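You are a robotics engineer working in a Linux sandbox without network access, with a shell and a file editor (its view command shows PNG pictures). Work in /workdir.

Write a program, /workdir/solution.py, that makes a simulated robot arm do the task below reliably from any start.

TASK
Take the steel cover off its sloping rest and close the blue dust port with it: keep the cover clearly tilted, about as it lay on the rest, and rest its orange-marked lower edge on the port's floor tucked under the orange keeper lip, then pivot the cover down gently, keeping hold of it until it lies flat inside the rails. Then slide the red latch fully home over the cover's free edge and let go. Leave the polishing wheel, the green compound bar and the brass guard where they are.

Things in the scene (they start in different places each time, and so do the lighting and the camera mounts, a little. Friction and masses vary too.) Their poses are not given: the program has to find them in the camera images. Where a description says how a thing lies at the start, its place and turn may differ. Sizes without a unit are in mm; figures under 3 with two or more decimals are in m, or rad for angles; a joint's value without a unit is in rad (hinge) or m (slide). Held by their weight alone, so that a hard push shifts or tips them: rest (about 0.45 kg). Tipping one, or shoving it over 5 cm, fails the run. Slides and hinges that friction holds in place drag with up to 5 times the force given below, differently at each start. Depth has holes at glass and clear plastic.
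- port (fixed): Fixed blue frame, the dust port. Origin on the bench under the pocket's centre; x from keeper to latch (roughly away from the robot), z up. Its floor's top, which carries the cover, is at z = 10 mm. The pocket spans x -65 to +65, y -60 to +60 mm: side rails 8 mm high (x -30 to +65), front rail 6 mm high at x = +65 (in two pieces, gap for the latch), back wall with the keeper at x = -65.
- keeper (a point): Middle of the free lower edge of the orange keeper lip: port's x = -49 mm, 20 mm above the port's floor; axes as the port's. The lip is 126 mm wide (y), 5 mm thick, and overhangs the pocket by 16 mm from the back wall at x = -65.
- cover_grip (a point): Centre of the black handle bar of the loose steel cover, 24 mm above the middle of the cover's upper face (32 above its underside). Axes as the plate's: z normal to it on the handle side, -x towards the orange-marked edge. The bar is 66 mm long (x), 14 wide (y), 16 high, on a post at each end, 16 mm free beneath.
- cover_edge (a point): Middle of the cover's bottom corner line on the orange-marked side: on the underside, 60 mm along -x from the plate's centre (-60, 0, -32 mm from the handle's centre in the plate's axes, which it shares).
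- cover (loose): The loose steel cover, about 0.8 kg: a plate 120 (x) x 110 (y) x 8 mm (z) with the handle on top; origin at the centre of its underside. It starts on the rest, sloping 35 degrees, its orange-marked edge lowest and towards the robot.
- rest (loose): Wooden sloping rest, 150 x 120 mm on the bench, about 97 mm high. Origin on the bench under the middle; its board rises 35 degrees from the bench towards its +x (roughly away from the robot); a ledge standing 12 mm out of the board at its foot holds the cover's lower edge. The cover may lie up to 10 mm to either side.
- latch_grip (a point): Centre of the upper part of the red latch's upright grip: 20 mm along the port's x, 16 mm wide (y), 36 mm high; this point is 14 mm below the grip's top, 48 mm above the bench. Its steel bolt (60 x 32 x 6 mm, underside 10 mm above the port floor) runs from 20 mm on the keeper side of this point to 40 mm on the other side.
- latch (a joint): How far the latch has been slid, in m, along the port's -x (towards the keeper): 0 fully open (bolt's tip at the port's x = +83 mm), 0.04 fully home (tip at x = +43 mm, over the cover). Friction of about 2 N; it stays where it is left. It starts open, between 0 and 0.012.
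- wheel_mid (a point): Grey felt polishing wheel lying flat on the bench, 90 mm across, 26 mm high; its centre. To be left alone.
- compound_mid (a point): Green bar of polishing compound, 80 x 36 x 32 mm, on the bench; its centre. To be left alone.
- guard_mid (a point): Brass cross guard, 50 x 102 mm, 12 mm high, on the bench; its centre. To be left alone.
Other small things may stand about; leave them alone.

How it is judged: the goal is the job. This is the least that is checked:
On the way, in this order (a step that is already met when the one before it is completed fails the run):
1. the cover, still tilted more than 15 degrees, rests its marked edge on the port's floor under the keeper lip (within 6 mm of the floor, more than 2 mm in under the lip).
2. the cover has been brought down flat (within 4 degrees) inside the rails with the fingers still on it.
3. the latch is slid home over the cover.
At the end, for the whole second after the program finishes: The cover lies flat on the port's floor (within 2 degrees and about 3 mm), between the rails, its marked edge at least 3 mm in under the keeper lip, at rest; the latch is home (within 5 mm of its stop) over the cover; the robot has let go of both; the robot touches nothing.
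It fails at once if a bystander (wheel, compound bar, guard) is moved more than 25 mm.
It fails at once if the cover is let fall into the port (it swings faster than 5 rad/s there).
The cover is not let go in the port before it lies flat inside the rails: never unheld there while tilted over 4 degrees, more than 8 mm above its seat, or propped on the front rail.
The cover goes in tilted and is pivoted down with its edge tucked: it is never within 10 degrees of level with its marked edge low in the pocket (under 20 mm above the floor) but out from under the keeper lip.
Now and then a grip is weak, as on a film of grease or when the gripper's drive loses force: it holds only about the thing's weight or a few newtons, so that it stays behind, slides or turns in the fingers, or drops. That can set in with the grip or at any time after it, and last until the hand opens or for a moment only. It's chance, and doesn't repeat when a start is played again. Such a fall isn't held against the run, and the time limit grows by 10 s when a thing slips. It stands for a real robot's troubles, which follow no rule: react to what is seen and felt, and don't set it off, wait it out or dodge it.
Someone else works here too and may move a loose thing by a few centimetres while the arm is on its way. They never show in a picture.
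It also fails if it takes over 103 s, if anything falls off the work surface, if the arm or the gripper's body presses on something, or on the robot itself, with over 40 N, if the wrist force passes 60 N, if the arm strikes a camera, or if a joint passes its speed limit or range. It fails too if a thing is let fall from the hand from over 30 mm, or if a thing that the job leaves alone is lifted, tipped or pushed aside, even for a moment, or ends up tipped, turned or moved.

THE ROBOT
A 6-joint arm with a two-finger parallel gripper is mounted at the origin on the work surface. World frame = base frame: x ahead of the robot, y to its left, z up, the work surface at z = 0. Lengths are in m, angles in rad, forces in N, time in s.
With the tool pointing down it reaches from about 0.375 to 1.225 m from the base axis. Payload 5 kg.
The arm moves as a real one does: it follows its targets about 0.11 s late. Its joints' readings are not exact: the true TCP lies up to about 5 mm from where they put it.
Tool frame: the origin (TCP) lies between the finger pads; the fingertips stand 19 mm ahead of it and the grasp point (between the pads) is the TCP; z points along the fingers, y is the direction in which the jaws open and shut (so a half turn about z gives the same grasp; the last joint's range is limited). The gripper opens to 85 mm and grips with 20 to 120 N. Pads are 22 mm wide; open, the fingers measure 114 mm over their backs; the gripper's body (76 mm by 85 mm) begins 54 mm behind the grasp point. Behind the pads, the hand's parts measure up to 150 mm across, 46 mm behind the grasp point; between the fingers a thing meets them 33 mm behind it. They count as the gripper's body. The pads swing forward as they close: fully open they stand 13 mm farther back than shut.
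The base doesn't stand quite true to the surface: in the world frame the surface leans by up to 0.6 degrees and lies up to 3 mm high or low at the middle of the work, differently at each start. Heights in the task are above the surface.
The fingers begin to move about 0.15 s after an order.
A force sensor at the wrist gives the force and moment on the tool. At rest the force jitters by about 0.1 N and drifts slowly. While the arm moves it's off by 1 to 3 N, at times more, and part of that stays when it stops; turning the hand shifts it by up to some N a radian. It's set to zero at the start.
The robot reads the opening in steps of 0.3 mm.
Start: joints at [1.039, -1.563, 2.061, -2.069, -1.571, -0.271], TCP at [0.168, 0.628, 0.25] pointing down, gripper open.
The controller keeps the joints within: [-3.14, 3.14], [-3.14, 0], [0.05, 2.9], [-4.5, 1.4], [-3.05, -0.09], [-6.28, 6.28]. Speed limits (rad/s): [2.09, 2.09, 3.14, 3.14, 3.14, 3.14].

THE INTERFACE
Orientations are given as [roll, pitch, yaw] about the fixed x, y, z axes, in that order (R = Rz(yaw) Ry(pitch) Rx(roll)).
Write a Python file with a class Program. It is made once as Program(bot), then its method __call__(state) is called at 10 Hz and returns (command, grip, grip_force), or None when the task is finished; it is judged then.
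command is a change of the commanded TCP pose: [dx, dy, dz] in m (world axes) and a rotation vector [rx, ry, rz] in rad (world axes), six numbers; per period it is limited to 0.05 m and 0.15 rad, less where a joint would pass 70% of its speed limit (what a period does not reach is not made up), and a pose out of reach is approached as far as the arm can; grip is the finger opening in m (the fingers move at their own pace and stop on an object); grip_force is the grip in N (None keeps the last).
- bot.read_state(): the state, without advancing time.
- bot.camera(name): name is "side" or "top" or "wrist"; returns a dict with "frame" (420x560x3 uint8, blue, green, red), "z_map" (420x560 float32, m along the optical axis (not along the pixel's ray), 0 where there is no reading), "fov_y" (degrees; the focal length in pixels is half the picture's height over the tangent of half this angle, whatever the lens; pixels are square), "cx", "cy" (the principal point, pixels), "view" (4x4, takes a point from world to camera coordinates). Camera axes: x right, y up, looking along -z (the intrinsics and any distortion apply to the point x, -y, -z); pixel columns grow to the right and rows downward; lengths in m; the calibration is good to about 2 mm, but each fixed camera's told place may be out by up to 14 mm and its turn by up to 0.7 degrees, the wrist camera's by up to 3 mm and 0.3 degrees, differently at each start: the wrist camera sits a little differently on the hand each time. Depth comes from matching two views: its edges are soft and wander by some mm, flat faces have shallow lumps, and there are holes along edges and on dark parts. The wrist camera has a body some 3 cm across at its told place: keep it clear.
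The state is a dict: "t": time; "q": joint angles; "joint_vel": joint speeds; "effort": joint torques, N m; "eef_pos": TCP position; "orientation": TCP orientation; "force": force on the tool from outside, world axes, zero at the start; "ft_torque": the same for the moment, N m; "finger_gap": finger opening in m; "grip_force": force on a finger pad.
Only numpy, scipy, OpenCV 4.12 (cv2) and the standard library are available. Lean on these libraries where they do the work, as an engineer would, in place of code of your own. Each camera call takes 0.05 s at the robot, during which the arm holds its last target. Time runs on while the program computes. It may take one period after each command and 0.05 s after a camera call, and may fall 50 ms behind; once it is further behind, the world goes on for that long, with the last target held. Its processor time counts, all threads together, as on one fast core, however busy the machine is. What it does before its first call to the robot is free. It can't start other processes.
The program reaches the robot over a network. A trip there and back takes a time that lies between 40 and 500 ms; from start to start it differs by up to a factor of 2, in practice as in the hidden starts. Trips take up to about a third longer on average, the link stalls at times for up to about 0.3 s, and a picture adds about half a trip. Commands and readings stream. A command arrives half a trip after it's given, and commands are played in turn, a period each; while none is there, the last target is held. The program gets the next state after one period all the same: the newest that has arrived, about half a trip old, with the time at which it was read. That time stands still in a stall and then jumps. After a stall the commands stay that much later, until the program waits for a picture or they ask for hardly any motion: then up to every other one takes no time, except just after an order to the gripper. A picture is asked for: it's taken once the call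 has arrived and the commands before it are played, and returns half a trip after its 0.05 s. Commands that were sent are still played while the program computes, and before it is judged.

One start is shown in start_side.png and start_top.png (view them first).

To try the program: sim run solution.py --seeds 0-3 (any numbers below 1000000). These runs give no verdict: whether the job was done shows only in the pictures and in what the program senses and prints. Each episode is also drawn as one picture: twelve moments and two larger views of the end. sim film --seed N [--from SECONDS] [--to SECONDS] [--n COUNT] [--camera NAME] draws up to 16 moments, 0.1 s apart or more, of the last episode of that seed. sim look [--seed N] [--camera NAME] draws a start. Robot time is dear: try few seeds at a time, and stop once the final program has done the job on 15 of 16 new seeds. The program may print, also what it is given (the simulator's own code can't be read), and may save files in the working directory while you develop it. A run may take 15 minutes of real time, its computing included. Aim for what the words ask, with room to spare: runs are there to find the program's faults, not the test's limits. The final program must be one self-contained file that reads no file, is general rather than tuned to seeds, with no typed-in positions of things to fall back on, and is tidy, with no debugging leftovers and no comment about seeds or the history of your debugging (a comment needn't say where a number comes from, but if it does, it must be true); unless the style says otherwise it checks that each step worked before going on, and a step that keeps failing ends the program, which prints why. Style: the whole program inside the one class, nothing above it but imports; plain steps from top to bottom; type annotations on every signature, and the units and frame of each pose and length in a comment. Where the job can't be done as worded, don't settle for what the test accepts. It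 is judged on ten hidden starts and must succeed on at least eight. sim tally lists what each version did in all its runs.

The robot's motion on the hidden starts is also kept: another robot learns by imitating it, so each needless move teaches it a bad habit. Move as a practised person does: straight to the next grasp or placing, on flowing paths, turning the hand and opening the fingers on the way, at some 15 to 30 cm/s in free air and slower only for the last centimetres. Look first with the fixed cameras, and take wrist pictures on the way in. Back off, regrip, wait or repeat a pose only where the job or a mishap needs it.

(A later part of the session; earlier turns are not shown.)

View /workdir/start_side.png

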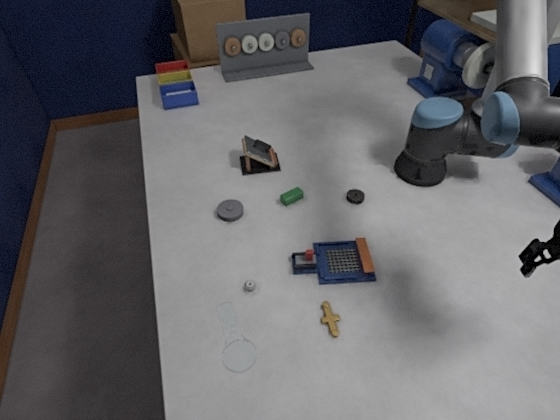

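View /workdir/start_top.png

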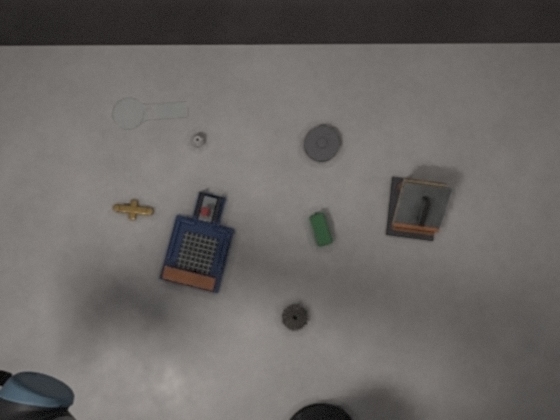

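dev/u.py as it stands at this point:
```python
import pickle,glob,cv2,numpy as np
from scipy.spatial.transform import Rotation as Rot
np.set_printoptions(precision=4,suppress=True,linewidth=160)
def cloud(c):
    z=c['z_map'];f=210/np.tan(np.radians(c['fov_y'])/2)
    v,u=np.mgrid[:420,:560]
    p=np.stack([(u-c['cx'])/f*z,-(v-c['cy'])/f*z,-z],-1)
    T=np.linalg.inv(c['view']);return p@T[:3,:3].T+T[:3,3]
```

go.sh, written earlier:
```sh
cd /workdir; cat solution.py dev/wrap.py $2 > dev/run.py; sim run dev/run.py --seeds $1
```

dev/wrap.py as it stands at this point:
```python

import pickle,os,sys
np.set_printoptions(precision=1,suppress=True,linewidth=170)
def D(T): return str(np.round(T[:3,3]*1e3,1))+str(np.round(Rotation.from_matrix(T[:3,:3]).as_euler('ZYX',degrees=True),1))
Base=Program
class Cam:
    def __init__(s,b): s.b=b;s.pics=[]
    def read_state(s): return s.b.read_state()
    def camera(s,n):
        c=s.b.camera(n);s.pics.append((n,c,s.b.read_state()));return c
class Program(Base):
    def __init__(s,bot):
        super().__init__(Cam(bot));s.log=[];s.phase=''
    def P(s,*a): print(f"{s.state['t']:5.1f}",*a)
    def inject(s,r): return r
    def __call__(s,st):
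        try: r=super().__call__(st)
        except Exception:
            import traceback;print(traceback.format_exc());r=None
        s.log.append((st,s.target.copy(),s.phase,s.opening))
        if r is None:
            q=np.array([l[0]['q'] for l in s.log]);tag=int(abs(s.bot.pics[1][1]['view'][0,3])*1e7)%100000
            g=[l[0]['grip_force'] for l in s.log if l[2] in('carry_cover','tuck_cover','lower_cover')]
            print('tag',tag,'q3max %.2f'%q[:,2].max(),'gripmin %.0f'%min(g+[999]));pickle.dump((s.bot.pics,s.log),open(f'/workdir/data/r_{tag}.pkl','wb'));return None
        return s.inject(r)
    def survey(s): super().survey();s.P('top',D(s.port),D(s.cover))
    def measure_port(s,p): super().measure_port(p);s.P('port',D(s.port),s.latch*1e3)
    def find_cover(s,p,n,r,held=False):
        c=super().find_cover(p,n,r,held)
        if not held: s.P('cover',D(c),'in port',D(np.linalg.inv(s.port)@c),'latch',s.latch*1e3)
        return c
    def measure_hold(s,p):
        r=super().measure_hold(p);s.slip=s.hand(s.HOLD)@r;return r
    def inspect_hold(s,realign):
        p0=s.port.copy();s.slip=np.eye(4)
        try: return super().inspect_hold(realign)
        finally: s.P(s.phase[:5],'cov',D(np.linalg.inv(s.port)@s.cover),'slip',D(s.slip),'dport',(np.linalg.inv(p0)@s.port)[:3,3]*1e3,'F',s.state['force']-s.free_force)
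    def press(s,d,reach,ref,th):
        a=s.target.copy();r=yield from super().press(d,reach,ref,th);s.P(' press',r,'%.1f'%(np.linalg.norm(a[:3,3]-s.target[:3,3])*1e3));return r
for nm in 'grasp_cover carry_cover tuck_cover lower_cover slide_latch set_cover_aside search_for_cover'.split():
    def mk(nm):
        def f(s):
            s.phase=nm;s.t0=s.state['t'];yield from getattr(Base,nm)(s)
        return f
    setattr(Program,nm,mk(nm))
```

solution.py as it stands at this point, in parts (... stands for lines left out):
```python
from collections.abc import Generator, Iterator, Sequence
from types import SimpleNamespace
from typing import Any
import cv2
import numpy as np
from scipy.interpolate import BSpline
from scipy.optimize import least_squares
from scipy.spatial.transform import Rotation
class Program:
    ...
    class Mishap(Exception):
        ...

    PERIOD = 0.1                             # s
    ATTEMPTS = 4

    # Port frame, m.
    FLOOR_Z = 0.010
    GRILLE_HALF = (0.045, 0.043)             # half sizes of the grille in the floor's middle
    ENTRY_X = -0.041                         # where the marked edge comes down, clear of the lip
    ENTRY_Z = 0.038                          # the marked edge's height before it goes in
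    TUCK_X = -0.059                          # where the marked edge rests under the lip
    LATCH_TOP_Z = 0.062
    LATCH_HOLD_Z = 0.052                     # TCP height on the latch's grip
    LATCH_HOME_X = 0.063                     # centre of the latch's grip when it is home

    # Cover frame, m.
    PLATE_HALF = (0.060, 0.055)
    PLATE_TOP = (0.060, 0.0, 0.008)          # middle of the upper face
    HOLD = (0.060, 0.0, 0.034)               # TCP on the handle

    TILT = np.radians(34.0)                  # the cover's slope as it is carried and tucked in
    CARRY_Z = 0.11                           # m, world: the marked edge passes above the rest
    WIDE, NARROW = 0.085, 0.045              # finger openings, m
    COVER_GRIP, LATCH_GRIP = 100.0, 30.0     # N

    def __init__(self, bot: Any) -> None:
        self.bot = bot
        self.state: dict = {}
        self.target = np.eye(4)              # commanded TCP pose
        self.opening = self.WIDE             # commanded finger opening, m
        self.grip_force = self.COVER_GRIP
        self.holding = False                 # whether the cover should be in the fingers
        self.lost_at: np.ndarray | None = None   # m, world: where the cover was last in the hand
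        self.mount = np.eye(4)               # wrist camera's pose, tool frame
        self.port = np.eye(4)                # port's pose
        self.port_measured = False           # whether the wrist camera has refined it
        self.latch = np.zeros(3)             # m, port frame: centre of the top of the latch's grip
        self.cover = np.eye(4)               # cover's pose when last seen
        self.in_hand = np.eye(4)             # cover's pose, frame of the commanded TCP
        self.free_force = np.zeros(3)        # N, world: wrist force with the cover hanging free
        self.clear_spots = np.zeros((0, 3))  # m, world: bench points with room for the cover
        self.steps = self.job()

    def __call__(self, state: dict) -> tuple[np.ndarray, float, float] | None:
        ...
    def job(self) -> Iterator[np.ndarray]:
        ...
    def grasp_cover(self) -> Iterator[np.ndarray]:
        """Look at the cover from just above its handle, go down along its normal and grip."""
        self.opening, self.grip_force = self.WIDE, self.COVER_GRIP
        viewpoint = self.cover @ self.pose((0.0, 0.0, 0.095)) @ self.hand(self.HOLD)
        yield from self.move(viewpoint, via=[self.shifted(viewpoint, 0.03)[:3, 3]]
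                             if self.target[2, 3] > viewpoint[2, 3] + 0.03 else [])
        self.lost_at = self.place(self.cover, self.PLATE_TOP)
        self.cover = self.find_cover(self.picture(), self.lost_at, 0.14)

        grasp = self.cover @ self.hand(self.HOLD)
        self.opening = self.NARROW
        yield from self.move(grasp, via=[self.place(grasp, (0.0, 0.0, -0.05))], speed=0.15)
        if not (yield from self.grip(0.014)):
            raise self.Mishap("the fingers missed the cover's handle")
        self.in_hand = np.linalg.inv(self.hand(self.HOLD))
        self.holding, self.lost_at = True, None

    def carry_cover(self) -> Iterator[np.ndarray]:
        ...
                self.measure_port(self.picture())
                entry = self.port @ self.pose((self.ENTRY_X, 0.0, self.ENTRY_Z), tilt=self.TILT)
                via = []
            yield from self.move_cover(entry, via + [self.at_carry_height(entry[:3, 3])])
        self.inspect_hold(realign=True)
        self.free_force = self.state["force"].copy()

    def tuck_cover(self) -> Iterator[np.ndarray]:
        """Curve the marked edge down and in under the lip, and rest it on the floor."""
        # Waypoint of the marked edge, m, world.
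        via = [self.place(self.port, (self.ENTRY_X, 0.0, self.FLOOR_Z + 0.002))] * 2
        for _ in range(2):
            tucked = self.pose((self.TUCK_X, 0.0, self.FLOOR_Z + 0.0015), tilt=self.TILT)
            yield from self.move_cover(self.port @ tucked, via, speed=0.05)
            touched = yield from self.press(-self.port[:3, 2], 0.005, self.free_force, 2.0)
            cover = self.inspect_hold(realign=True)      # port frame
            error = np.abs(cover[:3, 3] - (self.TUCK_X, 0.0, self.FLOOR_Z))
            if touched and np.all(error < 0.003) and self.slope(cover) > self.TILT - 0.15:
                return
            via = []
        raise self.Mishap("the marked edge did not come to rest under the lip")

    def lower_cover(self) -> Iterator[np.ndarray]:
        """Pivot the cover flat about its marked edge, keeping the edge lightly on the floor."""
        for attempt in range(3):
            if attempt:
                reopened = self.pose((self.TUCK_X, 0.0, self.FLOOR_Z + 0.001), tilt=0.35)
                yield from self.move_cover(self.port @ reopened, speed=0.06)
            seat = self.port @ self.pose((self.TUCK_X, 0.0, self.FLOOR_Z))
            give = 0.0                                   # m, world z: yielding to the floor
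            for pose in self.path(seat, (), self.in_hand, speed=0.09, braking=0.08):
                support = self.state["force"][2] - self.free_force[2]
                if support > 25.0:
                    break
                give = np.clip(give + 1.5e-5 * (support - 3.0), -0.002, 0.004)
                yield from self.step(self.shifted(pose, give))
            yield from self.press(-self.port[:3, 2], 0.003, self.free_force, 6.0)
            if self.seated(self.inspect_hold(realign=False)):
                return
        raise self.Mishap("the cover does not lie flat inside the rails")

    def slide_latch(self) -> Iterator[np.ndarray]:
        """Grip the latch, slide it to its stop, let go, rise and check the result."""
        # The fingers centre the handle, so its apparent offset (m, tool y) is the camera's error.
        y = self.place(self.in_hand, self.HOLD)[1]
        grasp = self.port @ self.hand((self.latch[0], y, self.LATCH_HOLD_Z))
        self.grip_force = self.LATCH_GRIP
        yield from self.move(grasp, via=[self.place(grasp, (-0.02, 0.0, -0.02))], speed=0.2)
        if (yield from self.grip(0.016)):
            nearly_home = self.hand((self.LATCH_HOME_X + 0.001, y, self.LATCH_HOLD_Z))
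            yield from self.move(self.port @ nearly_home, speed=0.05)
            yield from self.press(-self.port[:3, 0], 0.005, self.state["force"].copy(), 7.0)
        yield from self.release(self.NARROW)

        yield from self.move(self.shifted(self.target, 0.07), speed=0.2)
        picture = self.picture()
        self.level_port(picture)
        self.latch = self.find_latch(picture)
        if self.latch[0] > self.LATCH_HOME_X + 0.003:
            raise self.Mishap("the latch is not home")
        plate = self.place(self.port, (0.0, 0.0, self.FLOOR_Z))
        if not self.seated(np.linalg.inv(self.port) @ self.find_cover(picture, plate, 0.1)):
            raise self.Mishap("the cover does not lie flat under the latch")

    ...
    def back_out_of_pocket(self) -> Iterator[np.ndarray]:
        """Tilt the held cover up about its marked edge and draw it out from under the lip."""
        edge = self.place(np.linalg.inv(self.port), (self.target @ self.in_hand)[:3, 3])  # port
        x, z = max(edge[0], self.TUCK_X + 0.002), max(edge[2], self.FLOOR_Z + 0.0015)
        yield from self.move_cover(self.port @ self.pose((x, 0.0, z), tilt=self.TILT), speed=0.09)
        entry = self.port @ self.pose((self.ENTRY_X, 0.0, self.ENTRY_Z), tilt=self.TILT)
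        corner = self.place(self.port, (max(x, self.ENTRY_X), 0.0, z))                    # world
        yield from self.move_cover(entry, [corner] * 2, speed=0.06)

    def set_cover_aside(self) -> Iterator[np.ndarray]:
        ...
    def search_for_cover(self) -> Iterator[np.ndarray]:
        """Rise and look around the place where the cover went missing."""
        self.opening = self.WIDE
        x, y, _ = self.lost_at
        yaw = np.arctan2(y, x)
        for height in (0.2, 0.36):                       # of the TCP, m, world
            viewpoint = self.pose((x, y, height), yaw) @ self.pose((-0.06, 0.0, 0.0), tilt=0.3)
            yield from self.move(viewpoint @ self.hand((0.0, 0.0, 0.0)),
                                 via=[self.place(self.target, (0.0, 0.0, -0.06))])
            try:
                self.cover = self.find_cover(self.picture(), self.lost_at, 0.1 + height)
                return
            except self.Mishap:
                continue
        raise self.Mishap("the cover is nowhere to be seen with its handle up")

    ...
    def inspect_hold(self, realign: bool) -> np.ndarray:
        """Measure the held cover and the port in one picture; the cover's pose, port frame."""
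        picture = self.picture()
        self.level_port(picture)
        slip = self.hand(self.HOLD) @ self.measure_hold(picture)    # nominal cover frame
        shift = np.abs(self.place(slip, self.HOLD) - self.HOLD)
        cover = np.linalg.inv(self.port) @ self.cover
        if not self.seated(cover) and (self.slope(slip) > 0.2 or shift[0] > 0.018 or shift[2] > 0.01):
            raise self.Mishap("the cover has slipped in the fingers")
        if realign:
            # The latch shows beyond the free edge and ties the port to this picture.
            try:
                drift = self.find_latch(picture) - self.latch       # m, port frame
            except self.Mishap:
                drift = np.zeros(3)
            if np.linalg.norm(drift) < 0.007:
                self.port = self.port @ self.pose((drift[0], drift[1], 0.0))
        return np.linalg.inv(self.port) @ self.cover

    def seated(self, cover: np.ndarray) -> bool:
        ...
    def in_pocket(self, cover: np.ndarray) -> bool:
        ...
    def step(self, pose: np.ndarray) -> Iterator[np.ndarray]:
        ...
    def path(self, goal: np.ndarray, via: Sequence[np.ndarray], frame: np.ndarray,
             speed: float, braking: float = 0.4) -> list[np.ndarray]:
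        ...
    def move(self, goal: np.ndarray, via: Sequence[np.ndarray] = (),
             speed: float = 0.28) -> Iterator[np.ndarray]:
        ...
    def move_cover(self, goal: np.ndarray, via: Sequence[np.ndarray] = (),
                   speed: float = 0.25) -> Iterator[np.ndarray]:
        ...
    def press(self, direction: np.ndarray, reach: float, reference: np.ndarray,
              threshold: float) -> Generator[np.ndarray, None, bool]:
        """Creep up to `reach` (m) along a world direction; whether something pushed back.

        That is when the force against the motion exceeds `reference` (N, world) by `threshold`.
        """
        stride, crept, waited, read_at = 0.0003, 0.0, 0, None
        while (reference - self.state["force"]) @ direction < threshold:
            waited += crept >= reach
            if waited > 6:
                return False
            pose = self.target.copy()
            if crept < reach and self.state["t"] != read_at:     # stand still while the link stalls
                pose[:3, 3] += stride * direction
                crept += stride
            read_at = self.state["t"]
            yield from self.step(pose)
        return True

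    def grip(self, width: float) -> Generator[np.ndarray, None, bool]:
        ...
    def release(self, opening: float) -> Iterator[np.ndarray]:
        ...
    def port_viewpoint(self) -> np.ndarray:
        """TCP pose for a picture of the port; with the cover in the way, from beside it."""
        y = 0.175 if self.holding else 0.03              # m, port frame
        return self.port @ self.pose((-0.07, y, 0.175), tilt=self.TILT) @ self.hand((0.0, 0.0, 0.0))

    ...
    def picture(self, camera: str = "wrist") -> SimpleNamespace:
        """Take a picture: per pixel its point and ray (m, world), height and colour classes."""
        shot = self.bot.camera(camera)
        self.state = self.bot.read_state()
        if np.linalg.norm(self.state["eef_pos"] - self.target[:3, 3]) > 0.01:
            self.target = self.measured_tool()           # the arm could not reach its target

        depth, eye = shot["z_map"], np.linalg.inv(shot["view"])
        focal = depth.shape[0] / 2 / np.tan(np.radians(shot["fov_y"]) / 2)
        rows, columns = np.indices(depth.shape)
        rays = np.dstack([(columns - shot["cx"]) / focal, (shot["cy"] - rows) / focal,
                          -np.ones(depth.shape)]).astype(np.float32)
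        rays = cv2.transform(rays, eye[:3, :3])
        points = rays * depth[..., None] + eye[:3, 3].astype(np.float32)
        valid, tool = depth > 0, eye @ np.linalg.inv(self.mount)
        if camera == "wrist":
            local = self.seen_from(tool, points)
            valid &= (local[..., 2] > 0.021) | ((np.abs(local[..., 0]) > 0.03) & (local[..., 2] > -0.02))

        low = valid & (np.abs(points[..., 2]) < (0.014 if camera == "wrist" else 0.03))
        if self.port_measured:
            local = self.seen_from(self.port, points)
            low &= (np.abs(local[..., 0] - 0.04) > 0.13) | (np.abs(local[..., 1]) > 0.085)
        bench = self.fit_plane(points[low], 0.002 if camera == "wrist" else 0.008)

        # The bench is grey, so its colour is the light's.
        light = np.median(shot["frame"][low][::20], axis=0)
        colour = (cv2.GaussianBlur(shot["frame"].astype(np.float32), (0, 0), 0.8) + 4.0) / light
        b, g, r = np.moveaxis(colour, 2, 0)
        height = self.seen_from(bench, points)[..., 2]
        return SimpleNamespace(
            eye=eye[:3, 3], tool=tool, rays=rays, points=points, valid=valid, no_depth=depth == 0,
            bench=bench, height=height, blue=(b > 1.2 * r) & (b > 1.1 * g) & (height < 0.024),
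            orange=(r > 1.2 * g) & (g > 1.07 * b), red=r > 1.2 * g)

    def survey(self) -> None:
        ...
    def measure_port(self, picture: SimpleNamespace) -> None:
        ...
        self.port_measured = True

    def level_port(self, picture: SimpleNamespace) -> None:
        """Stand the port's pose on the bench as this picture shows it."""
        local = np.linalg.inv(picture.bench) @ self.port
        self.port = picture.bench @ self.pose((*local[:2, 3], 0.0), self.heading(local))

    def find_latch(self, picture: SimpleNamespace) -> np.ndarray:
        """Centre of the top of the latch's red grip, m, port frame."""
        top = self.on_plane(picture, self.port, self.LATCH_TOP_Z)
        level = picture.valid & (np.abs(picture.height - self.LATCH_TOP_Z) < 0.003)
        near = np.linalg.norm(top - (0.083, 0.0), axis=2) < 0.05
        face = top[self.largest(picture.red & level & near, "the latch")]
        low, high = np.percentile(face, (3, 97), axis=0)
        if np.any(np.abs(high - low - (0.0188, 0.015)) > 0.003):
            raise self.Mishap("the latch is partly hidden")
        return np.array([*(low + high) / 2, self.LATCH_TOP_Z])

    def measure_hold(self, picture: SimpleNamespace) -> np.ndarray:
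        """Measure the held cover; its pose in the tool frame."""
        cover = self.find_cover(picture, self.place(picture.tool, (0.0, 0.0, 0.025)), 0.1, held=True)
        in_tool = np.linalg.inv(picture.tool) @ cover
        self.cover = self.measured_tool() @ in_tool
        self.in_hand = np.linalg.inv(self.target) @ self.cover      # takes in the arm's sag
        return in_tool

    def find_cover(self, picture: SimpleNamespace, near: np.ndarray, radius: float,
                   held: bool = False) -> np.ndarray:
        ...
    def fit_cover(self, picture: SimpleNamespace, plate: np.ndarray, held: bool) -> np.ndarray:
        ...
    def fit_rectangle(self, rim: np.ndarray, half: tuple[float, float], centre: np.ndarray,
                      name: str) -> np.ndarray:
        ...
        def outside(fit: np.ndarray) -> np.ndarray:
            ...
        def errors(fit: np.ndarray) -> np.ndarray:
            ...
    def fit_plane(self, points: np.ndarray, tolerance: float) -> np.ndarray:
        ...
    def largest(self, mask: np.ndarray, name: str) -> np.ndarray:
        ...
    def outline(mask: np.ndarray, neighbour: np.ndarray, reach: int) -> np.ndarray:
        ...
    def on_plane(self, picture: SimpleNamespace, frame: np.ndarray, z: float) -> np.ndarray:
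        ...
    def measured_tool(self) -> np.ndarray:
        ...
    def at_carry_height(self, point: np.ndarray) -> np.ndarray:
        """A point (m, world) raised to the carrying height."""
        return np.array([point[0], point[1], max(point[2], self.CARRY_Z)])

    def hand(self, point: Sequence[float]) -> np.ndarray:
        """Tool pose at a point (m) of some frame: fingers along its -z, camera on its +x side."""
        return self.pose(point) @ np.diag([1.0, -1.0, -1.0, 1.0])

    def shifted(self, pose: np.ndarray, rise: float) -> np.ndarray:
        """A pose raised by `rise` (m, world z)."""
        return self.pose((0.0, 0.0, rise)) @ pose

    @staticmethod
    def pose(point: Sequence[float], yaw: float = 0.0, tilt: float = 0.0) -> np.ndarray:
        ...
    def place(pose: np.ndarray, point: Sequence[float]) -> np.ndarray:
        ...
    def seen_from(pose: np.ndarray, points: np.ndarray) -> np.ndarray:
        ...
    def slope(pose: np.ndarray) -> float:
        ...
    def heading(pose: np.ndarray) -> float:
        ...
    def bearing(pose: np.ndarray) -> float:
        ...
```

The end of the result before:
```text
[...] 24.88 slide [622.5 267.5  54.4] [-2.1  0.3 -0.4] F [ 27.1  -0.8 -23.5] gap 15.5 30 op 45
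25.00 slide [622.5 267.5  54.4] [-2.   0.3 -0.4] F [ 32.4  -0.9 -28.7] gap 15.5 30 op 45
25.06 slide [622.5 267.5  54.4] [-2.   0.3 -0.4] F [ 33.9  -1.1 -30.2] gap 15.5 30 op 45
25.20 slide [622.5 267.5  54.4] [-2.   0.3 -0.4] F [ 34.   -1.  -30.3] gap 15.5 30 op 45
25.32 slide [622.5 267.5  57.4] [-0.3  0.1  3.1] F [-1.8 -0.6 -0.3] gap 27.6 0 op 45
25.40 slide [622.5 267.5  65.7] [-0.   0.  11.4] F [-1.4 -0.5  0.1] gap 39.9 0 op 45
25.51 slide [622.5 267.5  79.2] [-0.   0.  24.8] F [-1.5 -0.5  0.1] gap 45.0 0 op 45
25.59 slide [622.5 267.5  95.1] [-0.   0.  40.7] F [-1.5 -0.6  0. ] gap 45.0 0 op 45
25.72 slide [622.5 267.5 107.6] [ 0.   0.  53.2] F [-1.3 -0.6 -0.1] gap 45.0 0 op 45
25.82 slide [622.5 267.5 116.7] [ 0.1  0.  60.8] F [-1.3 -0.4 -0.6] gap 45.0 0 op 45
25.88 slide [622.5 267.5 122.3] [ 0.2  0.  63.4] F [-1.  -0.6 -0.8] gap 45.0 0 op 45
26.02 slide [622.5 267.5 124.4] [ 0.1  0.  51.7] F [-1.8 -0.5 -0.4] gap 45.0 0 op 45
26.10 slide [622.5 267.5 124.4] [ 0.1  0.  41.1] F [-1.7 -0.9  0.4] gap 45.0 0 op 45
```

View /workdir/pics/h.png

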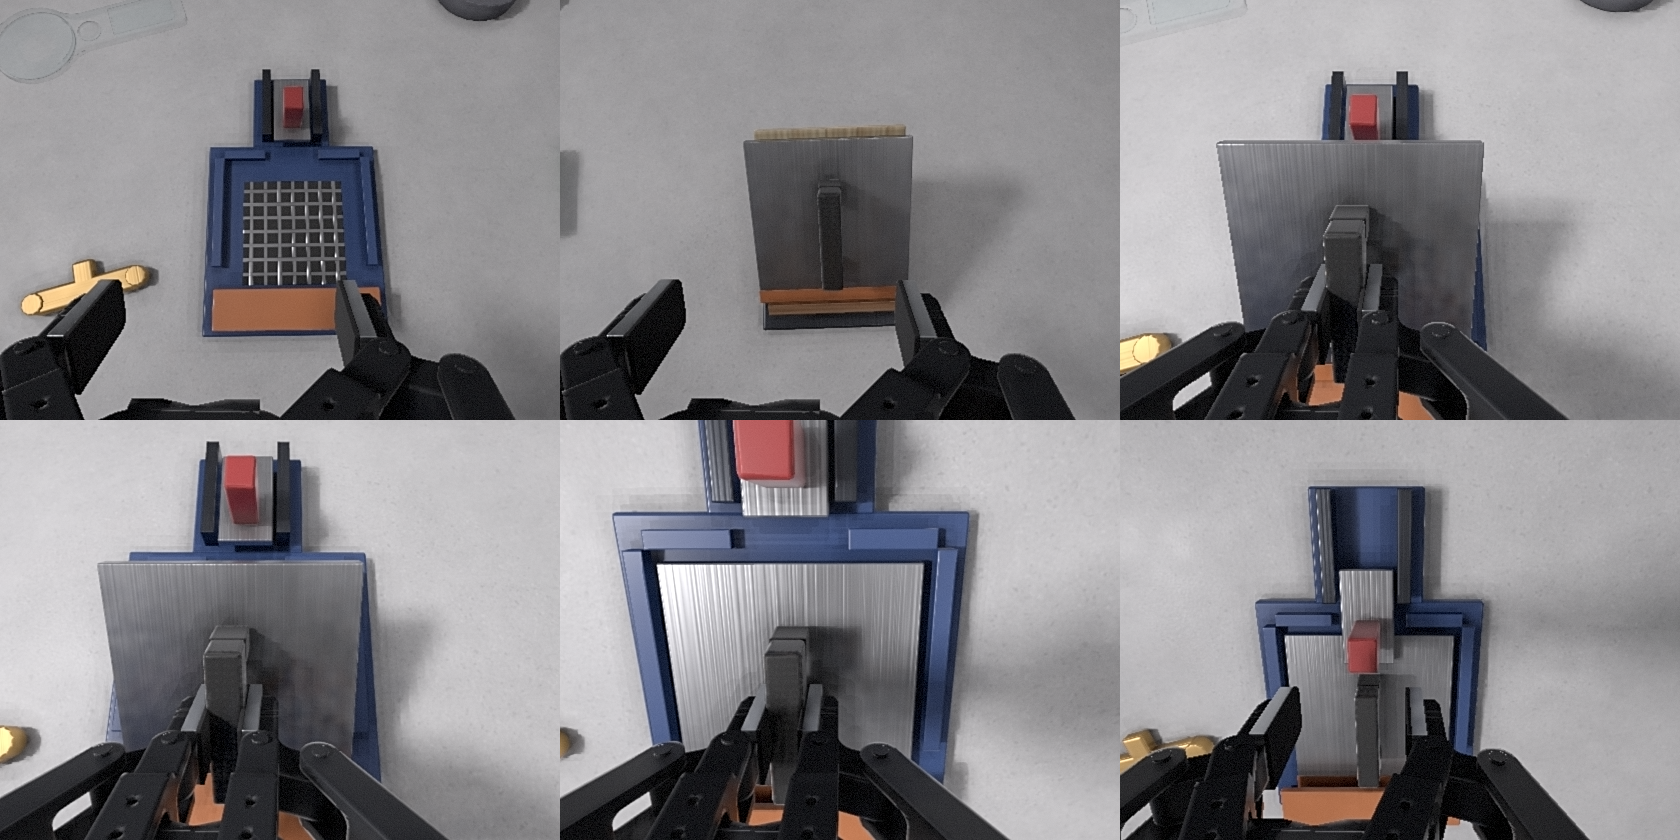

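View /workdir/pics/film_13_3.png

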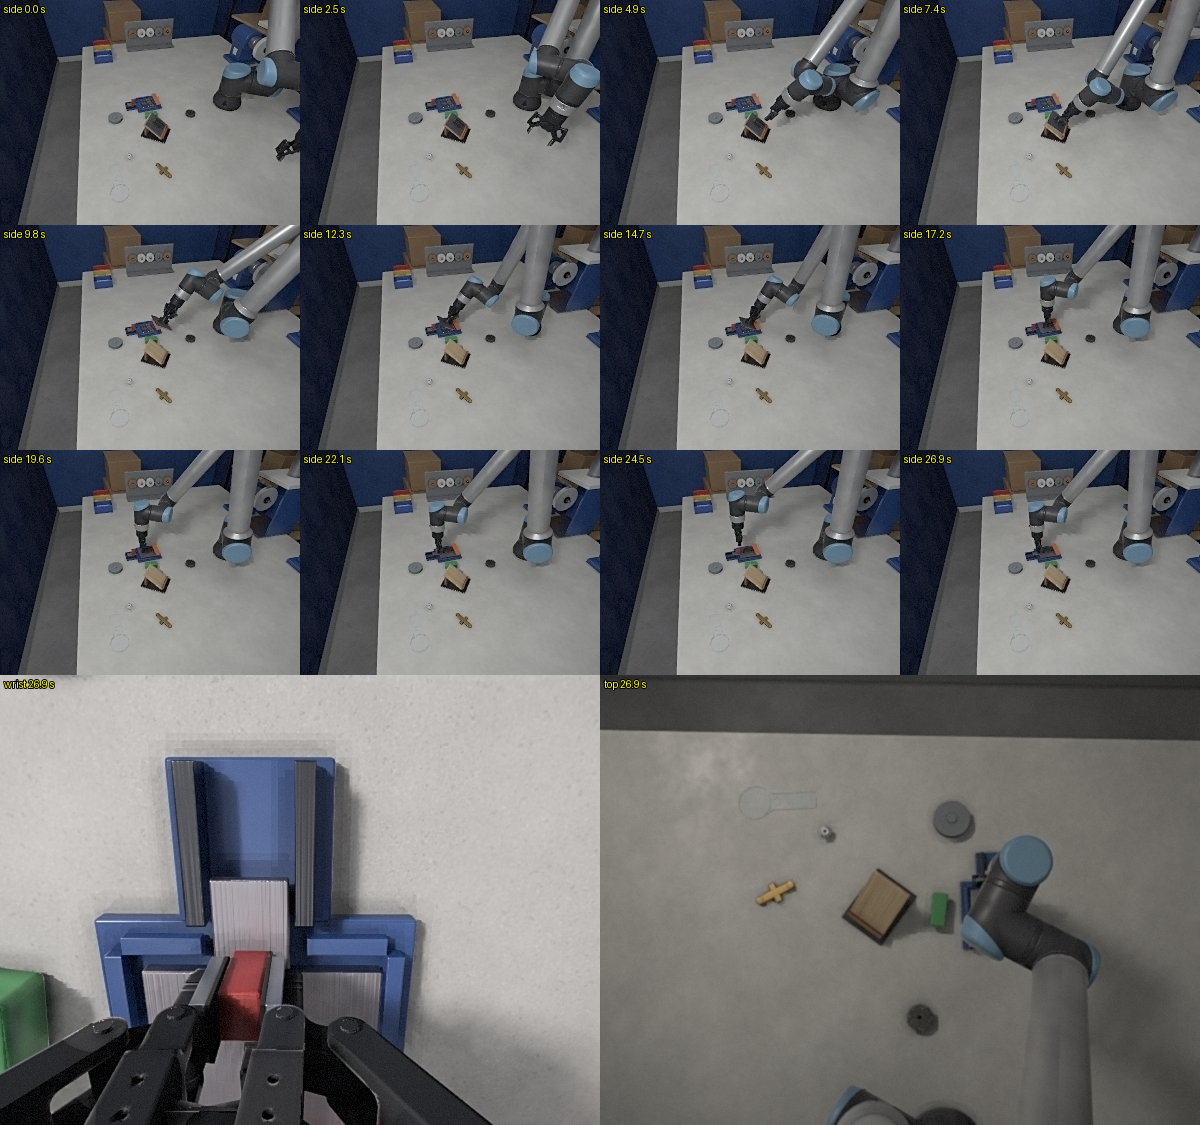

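```bash
cd /workdir; cat > dev/ik.py <<'E'
from u import *
import sys;sys.path.insert(0,'.')
from solution import Program
from scipy.optimize import least_squares
k=[0.181,0.613,0.571,0.174,0.12,0.2709];X=np.array([[0,1,0,0],[-1,0,0,0],[0,0,1,0],[0,0,0,1.]])
def fk(q):
    T=np.diag([-1.,-1,1,1])
    for qi,d,a,al in zip(q,[k[0],0,0,k[3],k[4],k[5]],[0,-k[1],-k[2],0,0,0],[np.pi/2,0,0,np.pi/2,-np.pi/2,0]):
        c,s,ca,sa=np.cos(qi),np.sin(qi),np.cos(al),np.sin(al);T=T@np.array([[c,-s*ca,s*sa,a*c],[s,c*ca,-c*sa,a*s],[0,sa,ca,d],[0,0,0,1]])
    return T@X
def ik(T):
    def f(q):
        F=fk(q);return np.r_[F[:3,3]-T[:3,3],.3*Rot.from_matrix(F[:3,:3]@T[:3,:3].T).as_rotvec()]
    r=least_squares(f,[np.arctan2(T[1,3],T[0,3])-.5,-1.8,2.5,-2.8,-1.5,0]);return r.x if r.cost<1e-8 else r.x*np.nan
if __name__=='__main__':
  p=Program(None)
  for off in(0,12,17):
    print('offset',off);O=p.pose((0,0,0),tilt=-np.radians(off));H=p.pose(p.HOLD)@O@p.hand((0,0,0))
    for x,y,yaw in[(.397,-.265,-8),(.39,-.2,-10),(.39,-.2,-30),(.36,-.2,-20),(.42,-.12,-10),(.45,.12,15)]:
        C=p.pose((x,y,.027),np.radians(yaw),p.TILT);L=C.copy();L[:3,3]=p.at_carry_height(p.place(C,(0,0,.03)))
        print('cov',x,y,yaw,[np.round(ik(T)[1:3],2) for T in(C@p.pose((0,0,.095))@H,C@H,L@H)])
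    for x,y,yaw in[(.407,-.263,-9),(.40,-.2,-15),(.42,-.12,-15),(.42,-.12,15),(.47,-.12,0)]:
        p.port=p.pose((x,y,0),np.radians(yaw));p.holding=True
        print('port',x,y,yaw,[np.round(ik(T)[1:3],2) for T in(p.port_viewpoint()@p.hand((0,0,0))@O@p.hand((0,0,0)),p.port@p.pose((-.059,0,.01),tilt=p.TILT)@H)])
E
python3 dev/ik.py
```

```text
offset 0
cov 0.397 -0.265 -8 [array([-2.05,  2.73]), array([-1.62,  2.75]), array([-1.93,  2.69])]
cov 0.39 -0.2 -10 [array([-2.26,  2.8 ]), array([-1.7 ,  2.84]), array([-2.09,  2.76])]
cov 0.39 -0.2 -30 [array([-2.21,  2.84]), array([-1.6 ,  2.85]), array([-2.03,  2.79])]
cov 0.36 -0.2 -20 [array([-2.46,  2.84]), array([-1.76,  2.89]), array([-2.22,  2.81])]
cov 0.42 -0.12 -10 [array([-2.27,  2.83]), array([-1.65,  2.85]), array([-2.07,  2.79])]
cov 0.45 0.12 15 [array([-2.07,  2.81]), array([-1.55,  2.8 ]), array([-1.93,  2.75])]
port 0.407 -0.263 -9 [array([-2.61,  2.85]), array([-1.68,  2.84])]
port 0.4 -0.2 -15 [array([-2.43,  2.87]), array([-1.79,  2.94])]
port 0.42 -0.12 -15 [array([-2.13,  2.83]), array([-1.73,  2.98])]
port 0.42 -0.12 15 [array([nan, nan]), array([-1.91,  2.88])]
port 0.47 -0.12 0 [array([-2.28,  2.85]), array([-1.64,  2.87])]
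offset 12
cov 0.397 -0.265 -8 [array([-1.98,  2.63]), array([-1.65,  2.65]), array([-1.9 ,  2.59])]
cov 0.39 -0.2 -10 [array([-2.14,  2.7 ]), array([-1.74,  2.73]), array([-2.02,  2.66])]
cov 0.39 -0.2 -30 [array([-2.12,  2.73]), array([-1.71,  2.74]), array([-2.  ,  2.67])]
cov 0.36 -0.2 -20 [array([-2.26,  2.74]), array([-1.8 ,  2.78]), array([-2.11,  2.7 ])]
cov 0.42 -0.12 -10 [array([-2.14,  2.72]), array([-1.72,  2.74]), array([-2.01,  2.67])]
cov 0.45 0.12 15 [array([-2.02,  2.69]), array([-1.65,  2.69]), array([-1.92,  2.63])]
port 0.407 -0.263 -9 [array([-2.35,  2.75]), array([-1.71,  2.74])]
port 0.4 -0.2 -15 [array([-2.28,  2.76]), array([-1.82,  2.83])]
port 0.42 -0.12 -15 [array([-2.12,  2.72]), array([-1.83,  2.86])]
port 0.42 -0.12 15 [array([-2.78,  2.76]), array([-1.86,  2.79])]
port 0.47 -0.12 0 [array([-2.18,  2.73]), array([-1.7 ,  2.76])]
offset 17
cov 0.397 -0.265 -8 [array([-1.95,  2.6 ]), array([-1.65,  2.61]), array([-1.87,  2.55])]
cov 0.39 -0.2 -10 [array([-2.09,  2.66]), array([-1.73,  2.68]), array([-1.98,  2.61])]
cov 0.39 -0.2 -30 [array([-2.08,  2.68]), array([-1.71,  2.69]), array([-1.97,  2.62])]
cov 0.36 -0.2 -20 [array([-2.19,  2.7 ]), array([-1.8 ,  2.73]), array([-2.07,  2.65])]
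cov 0.42 -0.12 -10 [array([-2.1 ,  2.68]), array([-1.73,  2.69]), array([-1.98,  2.62])]
cov 0.45 0.12 15 [array([-1.99,  2.64]), array([-1.66,  2.64]), array([-1.9 ,  2.58])]
port 0.407 -0.263 -9 [array([-2.27,  2.71]), array([-1.71,  2.7 ])]
port 0.4 -0.2 -15 [array([-2.23,  2.71]), array([-1.81,  2.78])]
port 0.42 -0.12 -15 [array([-2.1 ,  2.68]), array([-1.83,  2.8 ])]
port 0.42 -0.12 15 [array([-2.63,  2.74]), array([-1.84,  2.76])]
port 0.47 -0.12 0 [array([-2.13,  2.68]), array([-1.71,  2.71])]
```

```bash
cd /workdir; python3 - <<'E'
s=open('solution.py').read()
def R(a,b,n=1):
    global s
    assert s.count(a)>=1,a
    assert n==0 or s.count(a)==n,(a,s.count(a))
    s=s.replace(a,b)
def between(a,b,new):
    global s
    i=s.index(a);j=s.index(b,i);s=s[:i]+new+s[j:]
R("ENTRY_X = -0.041","ENTRY_X = -0.038")
R("HOLD = (0.060, 0.0, 0.034) ","HOLD = (0.060, 0.0, 0.035) ")
R('''    CARRY_Z =''','''    LEAN = np.radians(15.0)                  # the hand is this much more upright, to spare the elbow
    CARRY_Z =''')
R("100.0, 30.0 ","100.0, 25.0 ")
R("    LATCH_TOP_Z","    FRAME_FRONT_X = 0.080                    # front face of the blue frame, beside the latch\n    LATCH_HALF = (0.010, 0.008)              # half sizes of the top of the latch's grip\n    LATCH_TOP_Z")
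R('''        self.steps = self.job()''','''        self.hold = self.hand(self.HOLD, -self.LEAN)     # TCP pose on the handle, cover frame
        self.steps = self.job()''')
R("self.cover @ self.pose((0.0, 0.0, 0.095)) @ self.hand(self.HOLD)","self.cover @ self.hold @ self.pose((0.0, 0.0, -0.095))")
R("self.hand(self.HOLD) @ self.measure_hold","self.hold @ self.measure_hold")
R("self.hand(self.HOLD)","self.hold",0)
between("    def hand(","    def shifted",'''    def hand(self, point: Sequence[float], tilt: float = 0.0) -> np.ndarray:
        """Tool pose at a point (m) of some frame: fingers along its -z, camera on its +x side.

        `tilt` (rad) swings the fingers towards that frame's +x.
        """
        return self.pose(point, tilt=tilt) @ np.diag([1.0, -1.0, -1.0, 1.0])

''')
R("self.port @ self.pose((-0.07, y, 0.175), tilt=self.TILT) @ self.hand((0.0, 0.0, 0.0))","self.port @ self.hand((-0.05, y, 0.175), self.TILT - self.LEAN)")
R('''            viewpoint = self.pose((x, y, height), yaw) @ self.pose((-0.06, 0.0, 0.0), tilt=0.3)
            yield from self.move(viewpoint @ self.hand((0.0, 0.0, 0.0)),
                                 via=[self.place(self.target, (0.0, 0.0, -0.06))])''','''            viewpoint = self.pose((x, y, height), yaw) @ self.hand((-0.04, 0.0, 0.0), 0.2)
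            yield from self.move(viewpoint, via=[self.place(self.target, (0.0, 0.0, -0.06))])''')
R('''            local = self.seen_from(tool, points)
            valid &= (local[..., 2] > 0.021) | ((np.abs(local[..., 0]) > 0.03) & (local[..., 2] > -0.02))
''','''            local = self.seen_from(tool, points)         # leave out the hand's own parts
            valid &= local[..., 2] > np.clip(0.035 - np.abs(local[..., 0]), -0.03, 0.021)
''')
between("    def tuck_cover","    def lower_cover",'''    def tuck_cover(self) -> Iterator[np.ndarray]:
        """Curve the marked edge down and in under the lip, and rest it on the floor."""
        tucked = self.pose((self.TUCK_X, 0.0, self.FLOOR_Z - 0.0003), tilt=self.TILT)  # port frame
        via = [self.place(self.port, (self.ENTRY_X, 0.0, self.FLOOR_Z + 0.001))]       # m, world
        for _ in range(3):
            yield from self.move_cover(self.port @ tucked, via, speed=0.05)
            cover = self.inspect_hold(realign=True)      # port frame
            error = np.abs(cover[:3, 3] - tucked[:3, 3])
            if np.all(error < 0.0025) and self.slope(cover) > self.TILT - 0.1:
                if (yield from self.press(-self.port[:3, 2], 0.003, self.free_force, 1.5)):
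                    return
            via = []
        raise self.Mishap("the marked edge did not come to rest under the lip")

''')
R("self.press(-self.port[:3, 2], 0.003, self.free_force, 6.0)","self.press(-self.port[:3, 2], 0.002, self.free_force, 4.0)")
R("stride, crept, waited, read_at = 0.0003,","stride, crept, waited, read_at = 0.00015,")
R('''            nearly_home = self.hand((self.LATCH_HOME_X + 0.001, y, self.LATCH_HOLD_Z))
            yield from self.move(self.port @ nearly_home, speed=0.05)
            yield from self.press(-self.port[:3, 0], 0.005, self.state["force"].copy(), 7.0)
''','''            home = self.port @ self.hand((self.LATCH_HOME_X, y, self.LATCH_HOLD_Z))
            yield from self.move(home, speed=0.05)
            # The readings lag, so the force read now is the drag of the sliding latch.
            yield from self.press(-self.port[:3, 0], 0.004, self.state["force"].copy(), 4.0)
''')
R('''        self.level_port(picture)
        self.latch = self.find_latch(picture)
        if self.latch[0] > self.LATCH_HOME_X + 0.003:''','''        self.level_port(picture)
        self.align_port_front(picture)
        self.latch = self.find_latch(picture)
        if self.latch[0] > self.LATCH_HOME_X + 0.0025:''')
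between("    def find_latch","    def measure_hold",'''    def align_port_front(self, picture: SimpleNamespace) -> None:
        """Shift the port's pose along its x to where its front face, seen from beyond, stands."""
        x, y = self.on_plane(picture, self.port, 0.0)[picture.blue].T
        x = x[(np.abs(np.abs(y) - 0.056) < 0.01) & (np.abs(x - self.FRAME_FRONT_X + 0.004) < 0.01)]
        if len(x) > 100:
            self.port = self.port @ self.pose((np.percentile(x, 95) - self.FRAME_FRONT_X, 0.0, 0.0))

    def find_latch(self, picture: SimpleNamespace) -> np.ndarray:
        """Centre of the top of the latch's red grip, m, port frame."""
        top = self.on_plane(picture, self.port, self.LATCH_TOP_Z)
        near = np.linalg.norm(top - (0.083, 0.0), axis=2) < 0.045
        face = self.largest(near & (picture.redness > 0.05) & picture.valid
                            & (np.abs(picture.height - self.LATCH_TOP_Z) < 0.003), "the latch")
        rough = top[face].mean(0)
        red = top[(np.linalg.norm(top - rough, axis=2) < 0.016)
                  & (picture.redness > 0.5 * np.median(picture.redness[face]))]
        # The grip's sides are red too, so only the edges away from the camera are the top's own.
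        away = np.sign(rough - self.place(np.linalg.inv(self.port), picture.eye)[:2])
        centre = away * (np.percentile(red * away, 98, axis=0) + 0.0003 - self.LATCH_HALF)
        if np.linalg.norm(centre - rough) > 0.004:
            raise self.Mishap("the latch is partly hidden")
        return np.array([*centre, self.LATCH_TOP_Z])

''')
R("red=r > 1.2 * g)","redness=r - g)")
R("[corner] * 2","[corner]")
open('solution.py','w').write(s)
E
sed -i 's/s.hand(s.HOLD)@r/s.hold@r/' dev/wrap.py; bash dev/go.sh 2-4
```

```text
seed 2: ran (56.32 s, 0.78 s of it while the program computed)
  peaks (forces smoothed over 0.04 s; joint_speed as a share of its limit): {'wrist_N': 52.63, 'joint_speed': 0.38}
  printed:
      0.8 top [575.5 281.    0. ][-15.1   0.    0. ] [ 410.2 -254.2   26.4][-10.3 -34.   -0. ]
      4.4 port [567.3 281.7   2.6][-13.7  -0.4   0.3] [96.7  0.1 62. ]
      7.7 cover [ 399.2 -265.5   25.2][ -8.  -35.   -0.4] in port [ -33.7 -571.3   26. ][  5.8 -34.6  -0.8] latch [96.7  0.1 62. ]
     13.3 carry cov [-40.9  -0.5  35.9][ -0.1 -31.7  -0.1] slip [-3.1 -0.8 -0.1][-0.1  2.2 -0.2] dport [-0.5 -0.7 -0.4] F [-1.6 -0.3 -8.9]
     14.8 tuck_ cov [-55.6   0.5  11.1][  0.  -33.8   0. ] slip [-3.3 -0.9  0.4][-0.   2.6 -0.2] dport [-2.7 -0.1 -0.1] F [ 2.1 -0.8 10.1]
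     15.7 tuck_ cov [-54.8   0.4  11. ][ -0.1 -34.4   0.1] slip [-3.2 -0.9  0.2][-0.1  2.4 -0.2] dport [-2.4  0.1 -0.2] F [10.1 -4.  19.9]
     16.7 tuck_ cov [-53.9   0.6  11.1][ -0.1 -35.5   0. ] slip [-2.5 -1.  -1. ][-0.   1.3 -0.3] dport [-1.3 -0.2 -0.3] F [ 26.1 -11.3  26.4]
    Trying again: the marked edge did not come to rest under the lip.
     23.1  press True 2.4
     25.3 cover [347.2 332.4   1.5][-13.5  -0.4   0.5] in port [-218.9   -1.9    1.3][ 0.2 -0.   0.3] latch [96.7  0.1 62. ]
     29.8 carry cov [-45.3  -1.4  36.4][  0.  -33.6  -0.1] slip [-0.3 -0.9 -0.2][-0.   0.2 -0.1] dport [6.4 0.1 0.6] F [-0.  -0.1  0.1]
     31.6 tuck_ cov [-58.2   0.5  11. ][  0.  -33.8   0. ] slip [-0.5 -0.9  0.1][ 0.   0.5 -0.1] dport [-0.  -0.  -0.2] F [ 2.2 -0.7 10.9]
     31.6  press True 0.0
     34.9  press True 1.1
     35.4 lower cov [-61.1   0.2   9.9][-0.1 -0.1 -0. ] slip [-2.3 -0.7  0. ][-0.1  0.4  0.1] dport [-0. -0.  0.] F [-3.  -1.3 17. ]
     41.0  press True 3.3
    Trying again: the latch is not home.
     44.9  press True 0.3
    Trying again: the latch is not home.
     48.8  press True 0.4
    Trying again: the latch is not home.
     52.8  press True 0.5
    Giving up: the latch is not home.
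    tag 76728 q3max 2.64 gripmin 0
seed 3: ran (54.01 s, 0.78 s of it while the program computed)
  peaks (forces smoothed over 0.04 s; joint_speed as a share of its limit): {'wrist_N': 56.7, 'joint_speed': 0.3}
  printed:
      0.8 top [ 549.2 -115.1    0. ][5.8 0.  0. ] [519.9 180.8  27.3][-36.7 -34.    0. ]
      4.9 cover [523.5 188.7  28.6][-34.8 -35.5   0.7] in port [  4.9 304.8  28.6][-40.6 -35.5   0.7] latch [0. 0. 0.]
      9.0 port [ 555.3 -112.7    2.6][ 3.3 -0.9 -0.2] [96.5  1.7 62. ]
     11.2 carry cov [-36.5   3.4  38.3][ -0.1 -33.9   0.3] slip [-1.  -0.6 -0.5][0.  0.1 0.1] dport [-2.7 -3.6 -1.9] F [ 0.1 -1.  -7.7]
     12.8 tuck_ cov [-52.1  -1.1  11. ][ -0.  -33.8  -0.1] slip [-1.3 -0.5 -0.1][-0.   0.5  0.1] dport [-6.3  0.5 -0.3] F [ 2.3  0.3 12.4]
     13.7 tuck_ cov [-54.1  -1.1  11.4][  0.1 -35.9  -0. ] slip [-0.2 -0.3 -1.7][-0.1 -1.   0.2] dport [-0.   0.  -0.3] F [30.4  6.9 21.3]
     14.7 tuck_ cov [-54.   -0.8  11.2][ -0.2 -36.2   0.1] slip [ 1.7  0.1 -3.7][-0.4 -2.8  0.3] dport [-0.   0.  -0.3] F [33.7  8.1 36.4]
    Trying again: the marked edge did not come to rest under the lip.
     21.1  press True 2.1
     23.2 cover [ 460.2 -293.4   -1.7][ 3.7 -0.7  0. ] in port [ -96.3 -171.7   -1.2][ 0.3 -0.1  0.3] latch [96.5  1.7 62. ]
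     27.7 carry cov [-44.9   0.2  36.4][ -0.1 -33.6   0.1] slip [-0.  -0.6 -0.3][-0.   0.2 -0. ] dport [ 6.4 -0.3  1. ] F [ 0.1 -0.2 -0.2]
     29.2 tuck_ cov [-58.2  -0.7  11.1][ -0.  -33.8  -0. ] slip [-0.3 -0.5  0.1][-0.1  0.6 -0. ] dport [-0.  -0.  -0.3] F [ 2.4  0.7 12.8]
     29.2  press True 0.0
     33.0  press True 1.7
     33.6 lower cov [-61.    0.6  10.1][-0.1 -0.1 -0. ] slip [-1.8 -0.1 -0. ][-0.2  0.4  0.4] dport [ 0.  0. -1.] F [-3.8  2.1 20.3]
     38.8  press True 3.0
    Trying again: the latch is not home.
     42.8  press True 0.5
    Trying again: the latch is not home.
     46.6  press True 0.3
    Trying again: the latch is not home.
     50.5  press True 0.3
    Giving up: the latch is not home.
    tag 12819 q3max 2.61 gripmin 0
seed 4: ran (38.68 s, 0.39 s of it while the program computed)
  peaks (forces smoothed over 0.04 s; joint_speed as a share of its limit): {'wrist_N': 53.85, 'joint_speed': 0.4}
  printed:
      0.9 top [549.2 144.2   0. ][-16.4   0.    0. ] [ 418.1 -196.5   27.4][ -6.3 -34.    0. ]
      4.8 port [561.4 141.7   4.1][-13.9  -0.1  -0.3] [97.4  0.9 62. ]
      7.4 cover [ 431.6 -203.6   31.6][ -5.8 -34.6  -0.9] in port [ -42.9 -366.4   25.7][  7.9 -34.6  -0.5] latch [97.4  0.9 62. ]
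     12.3 carry cov [-37.5   0.9  37.5][  0.2 -33.8  -0. ] slip [ 0.2 -0.7 -0.8][0.2 0.  0.1] dport [-0.6 -1.8 -0.6] F [ 0.2  3.  -8.2]
     13.9 tuck_ cov [-57.9   0.2  11.2][  0.  -33.8  -0. ] slip [-0.1 -0.7 -0.4][0.2 0.5 0. ] dport [-0.   0.  -0.2] F [ 2.8 -0.6 13.8]
     13.9  press True 0.0
     17.9  press True 1.9
     18.4 lower cov [-61.8  -0.4  10.2][0.2 0.  0. ] slip [-1.8 -1.  -0.5][0.4 0.3 0.5] dport [ 0.   0.  -1.5] F [-1.  -0.8 11.2]
     23.3  press True 2.4
    Trying again: the latch is not home.
     27.3  press True 0.5
    Trying again: the latch is not home.
     31.2  press True 0.5
    Trying again: the latch is not home.
     35.3  press True 0.4
    Giving up: the latch is not home.
    tag 28899 q3max 2.64 gripmin 0
seed 2 drawn, picture: /workdir/pics/film_16_2.png
seed 3 drawn, picture: /workdir/pics/film_16_3.png
seed 4 drawn, picture: /workdir/pics/film_16_4.png
3 run
```

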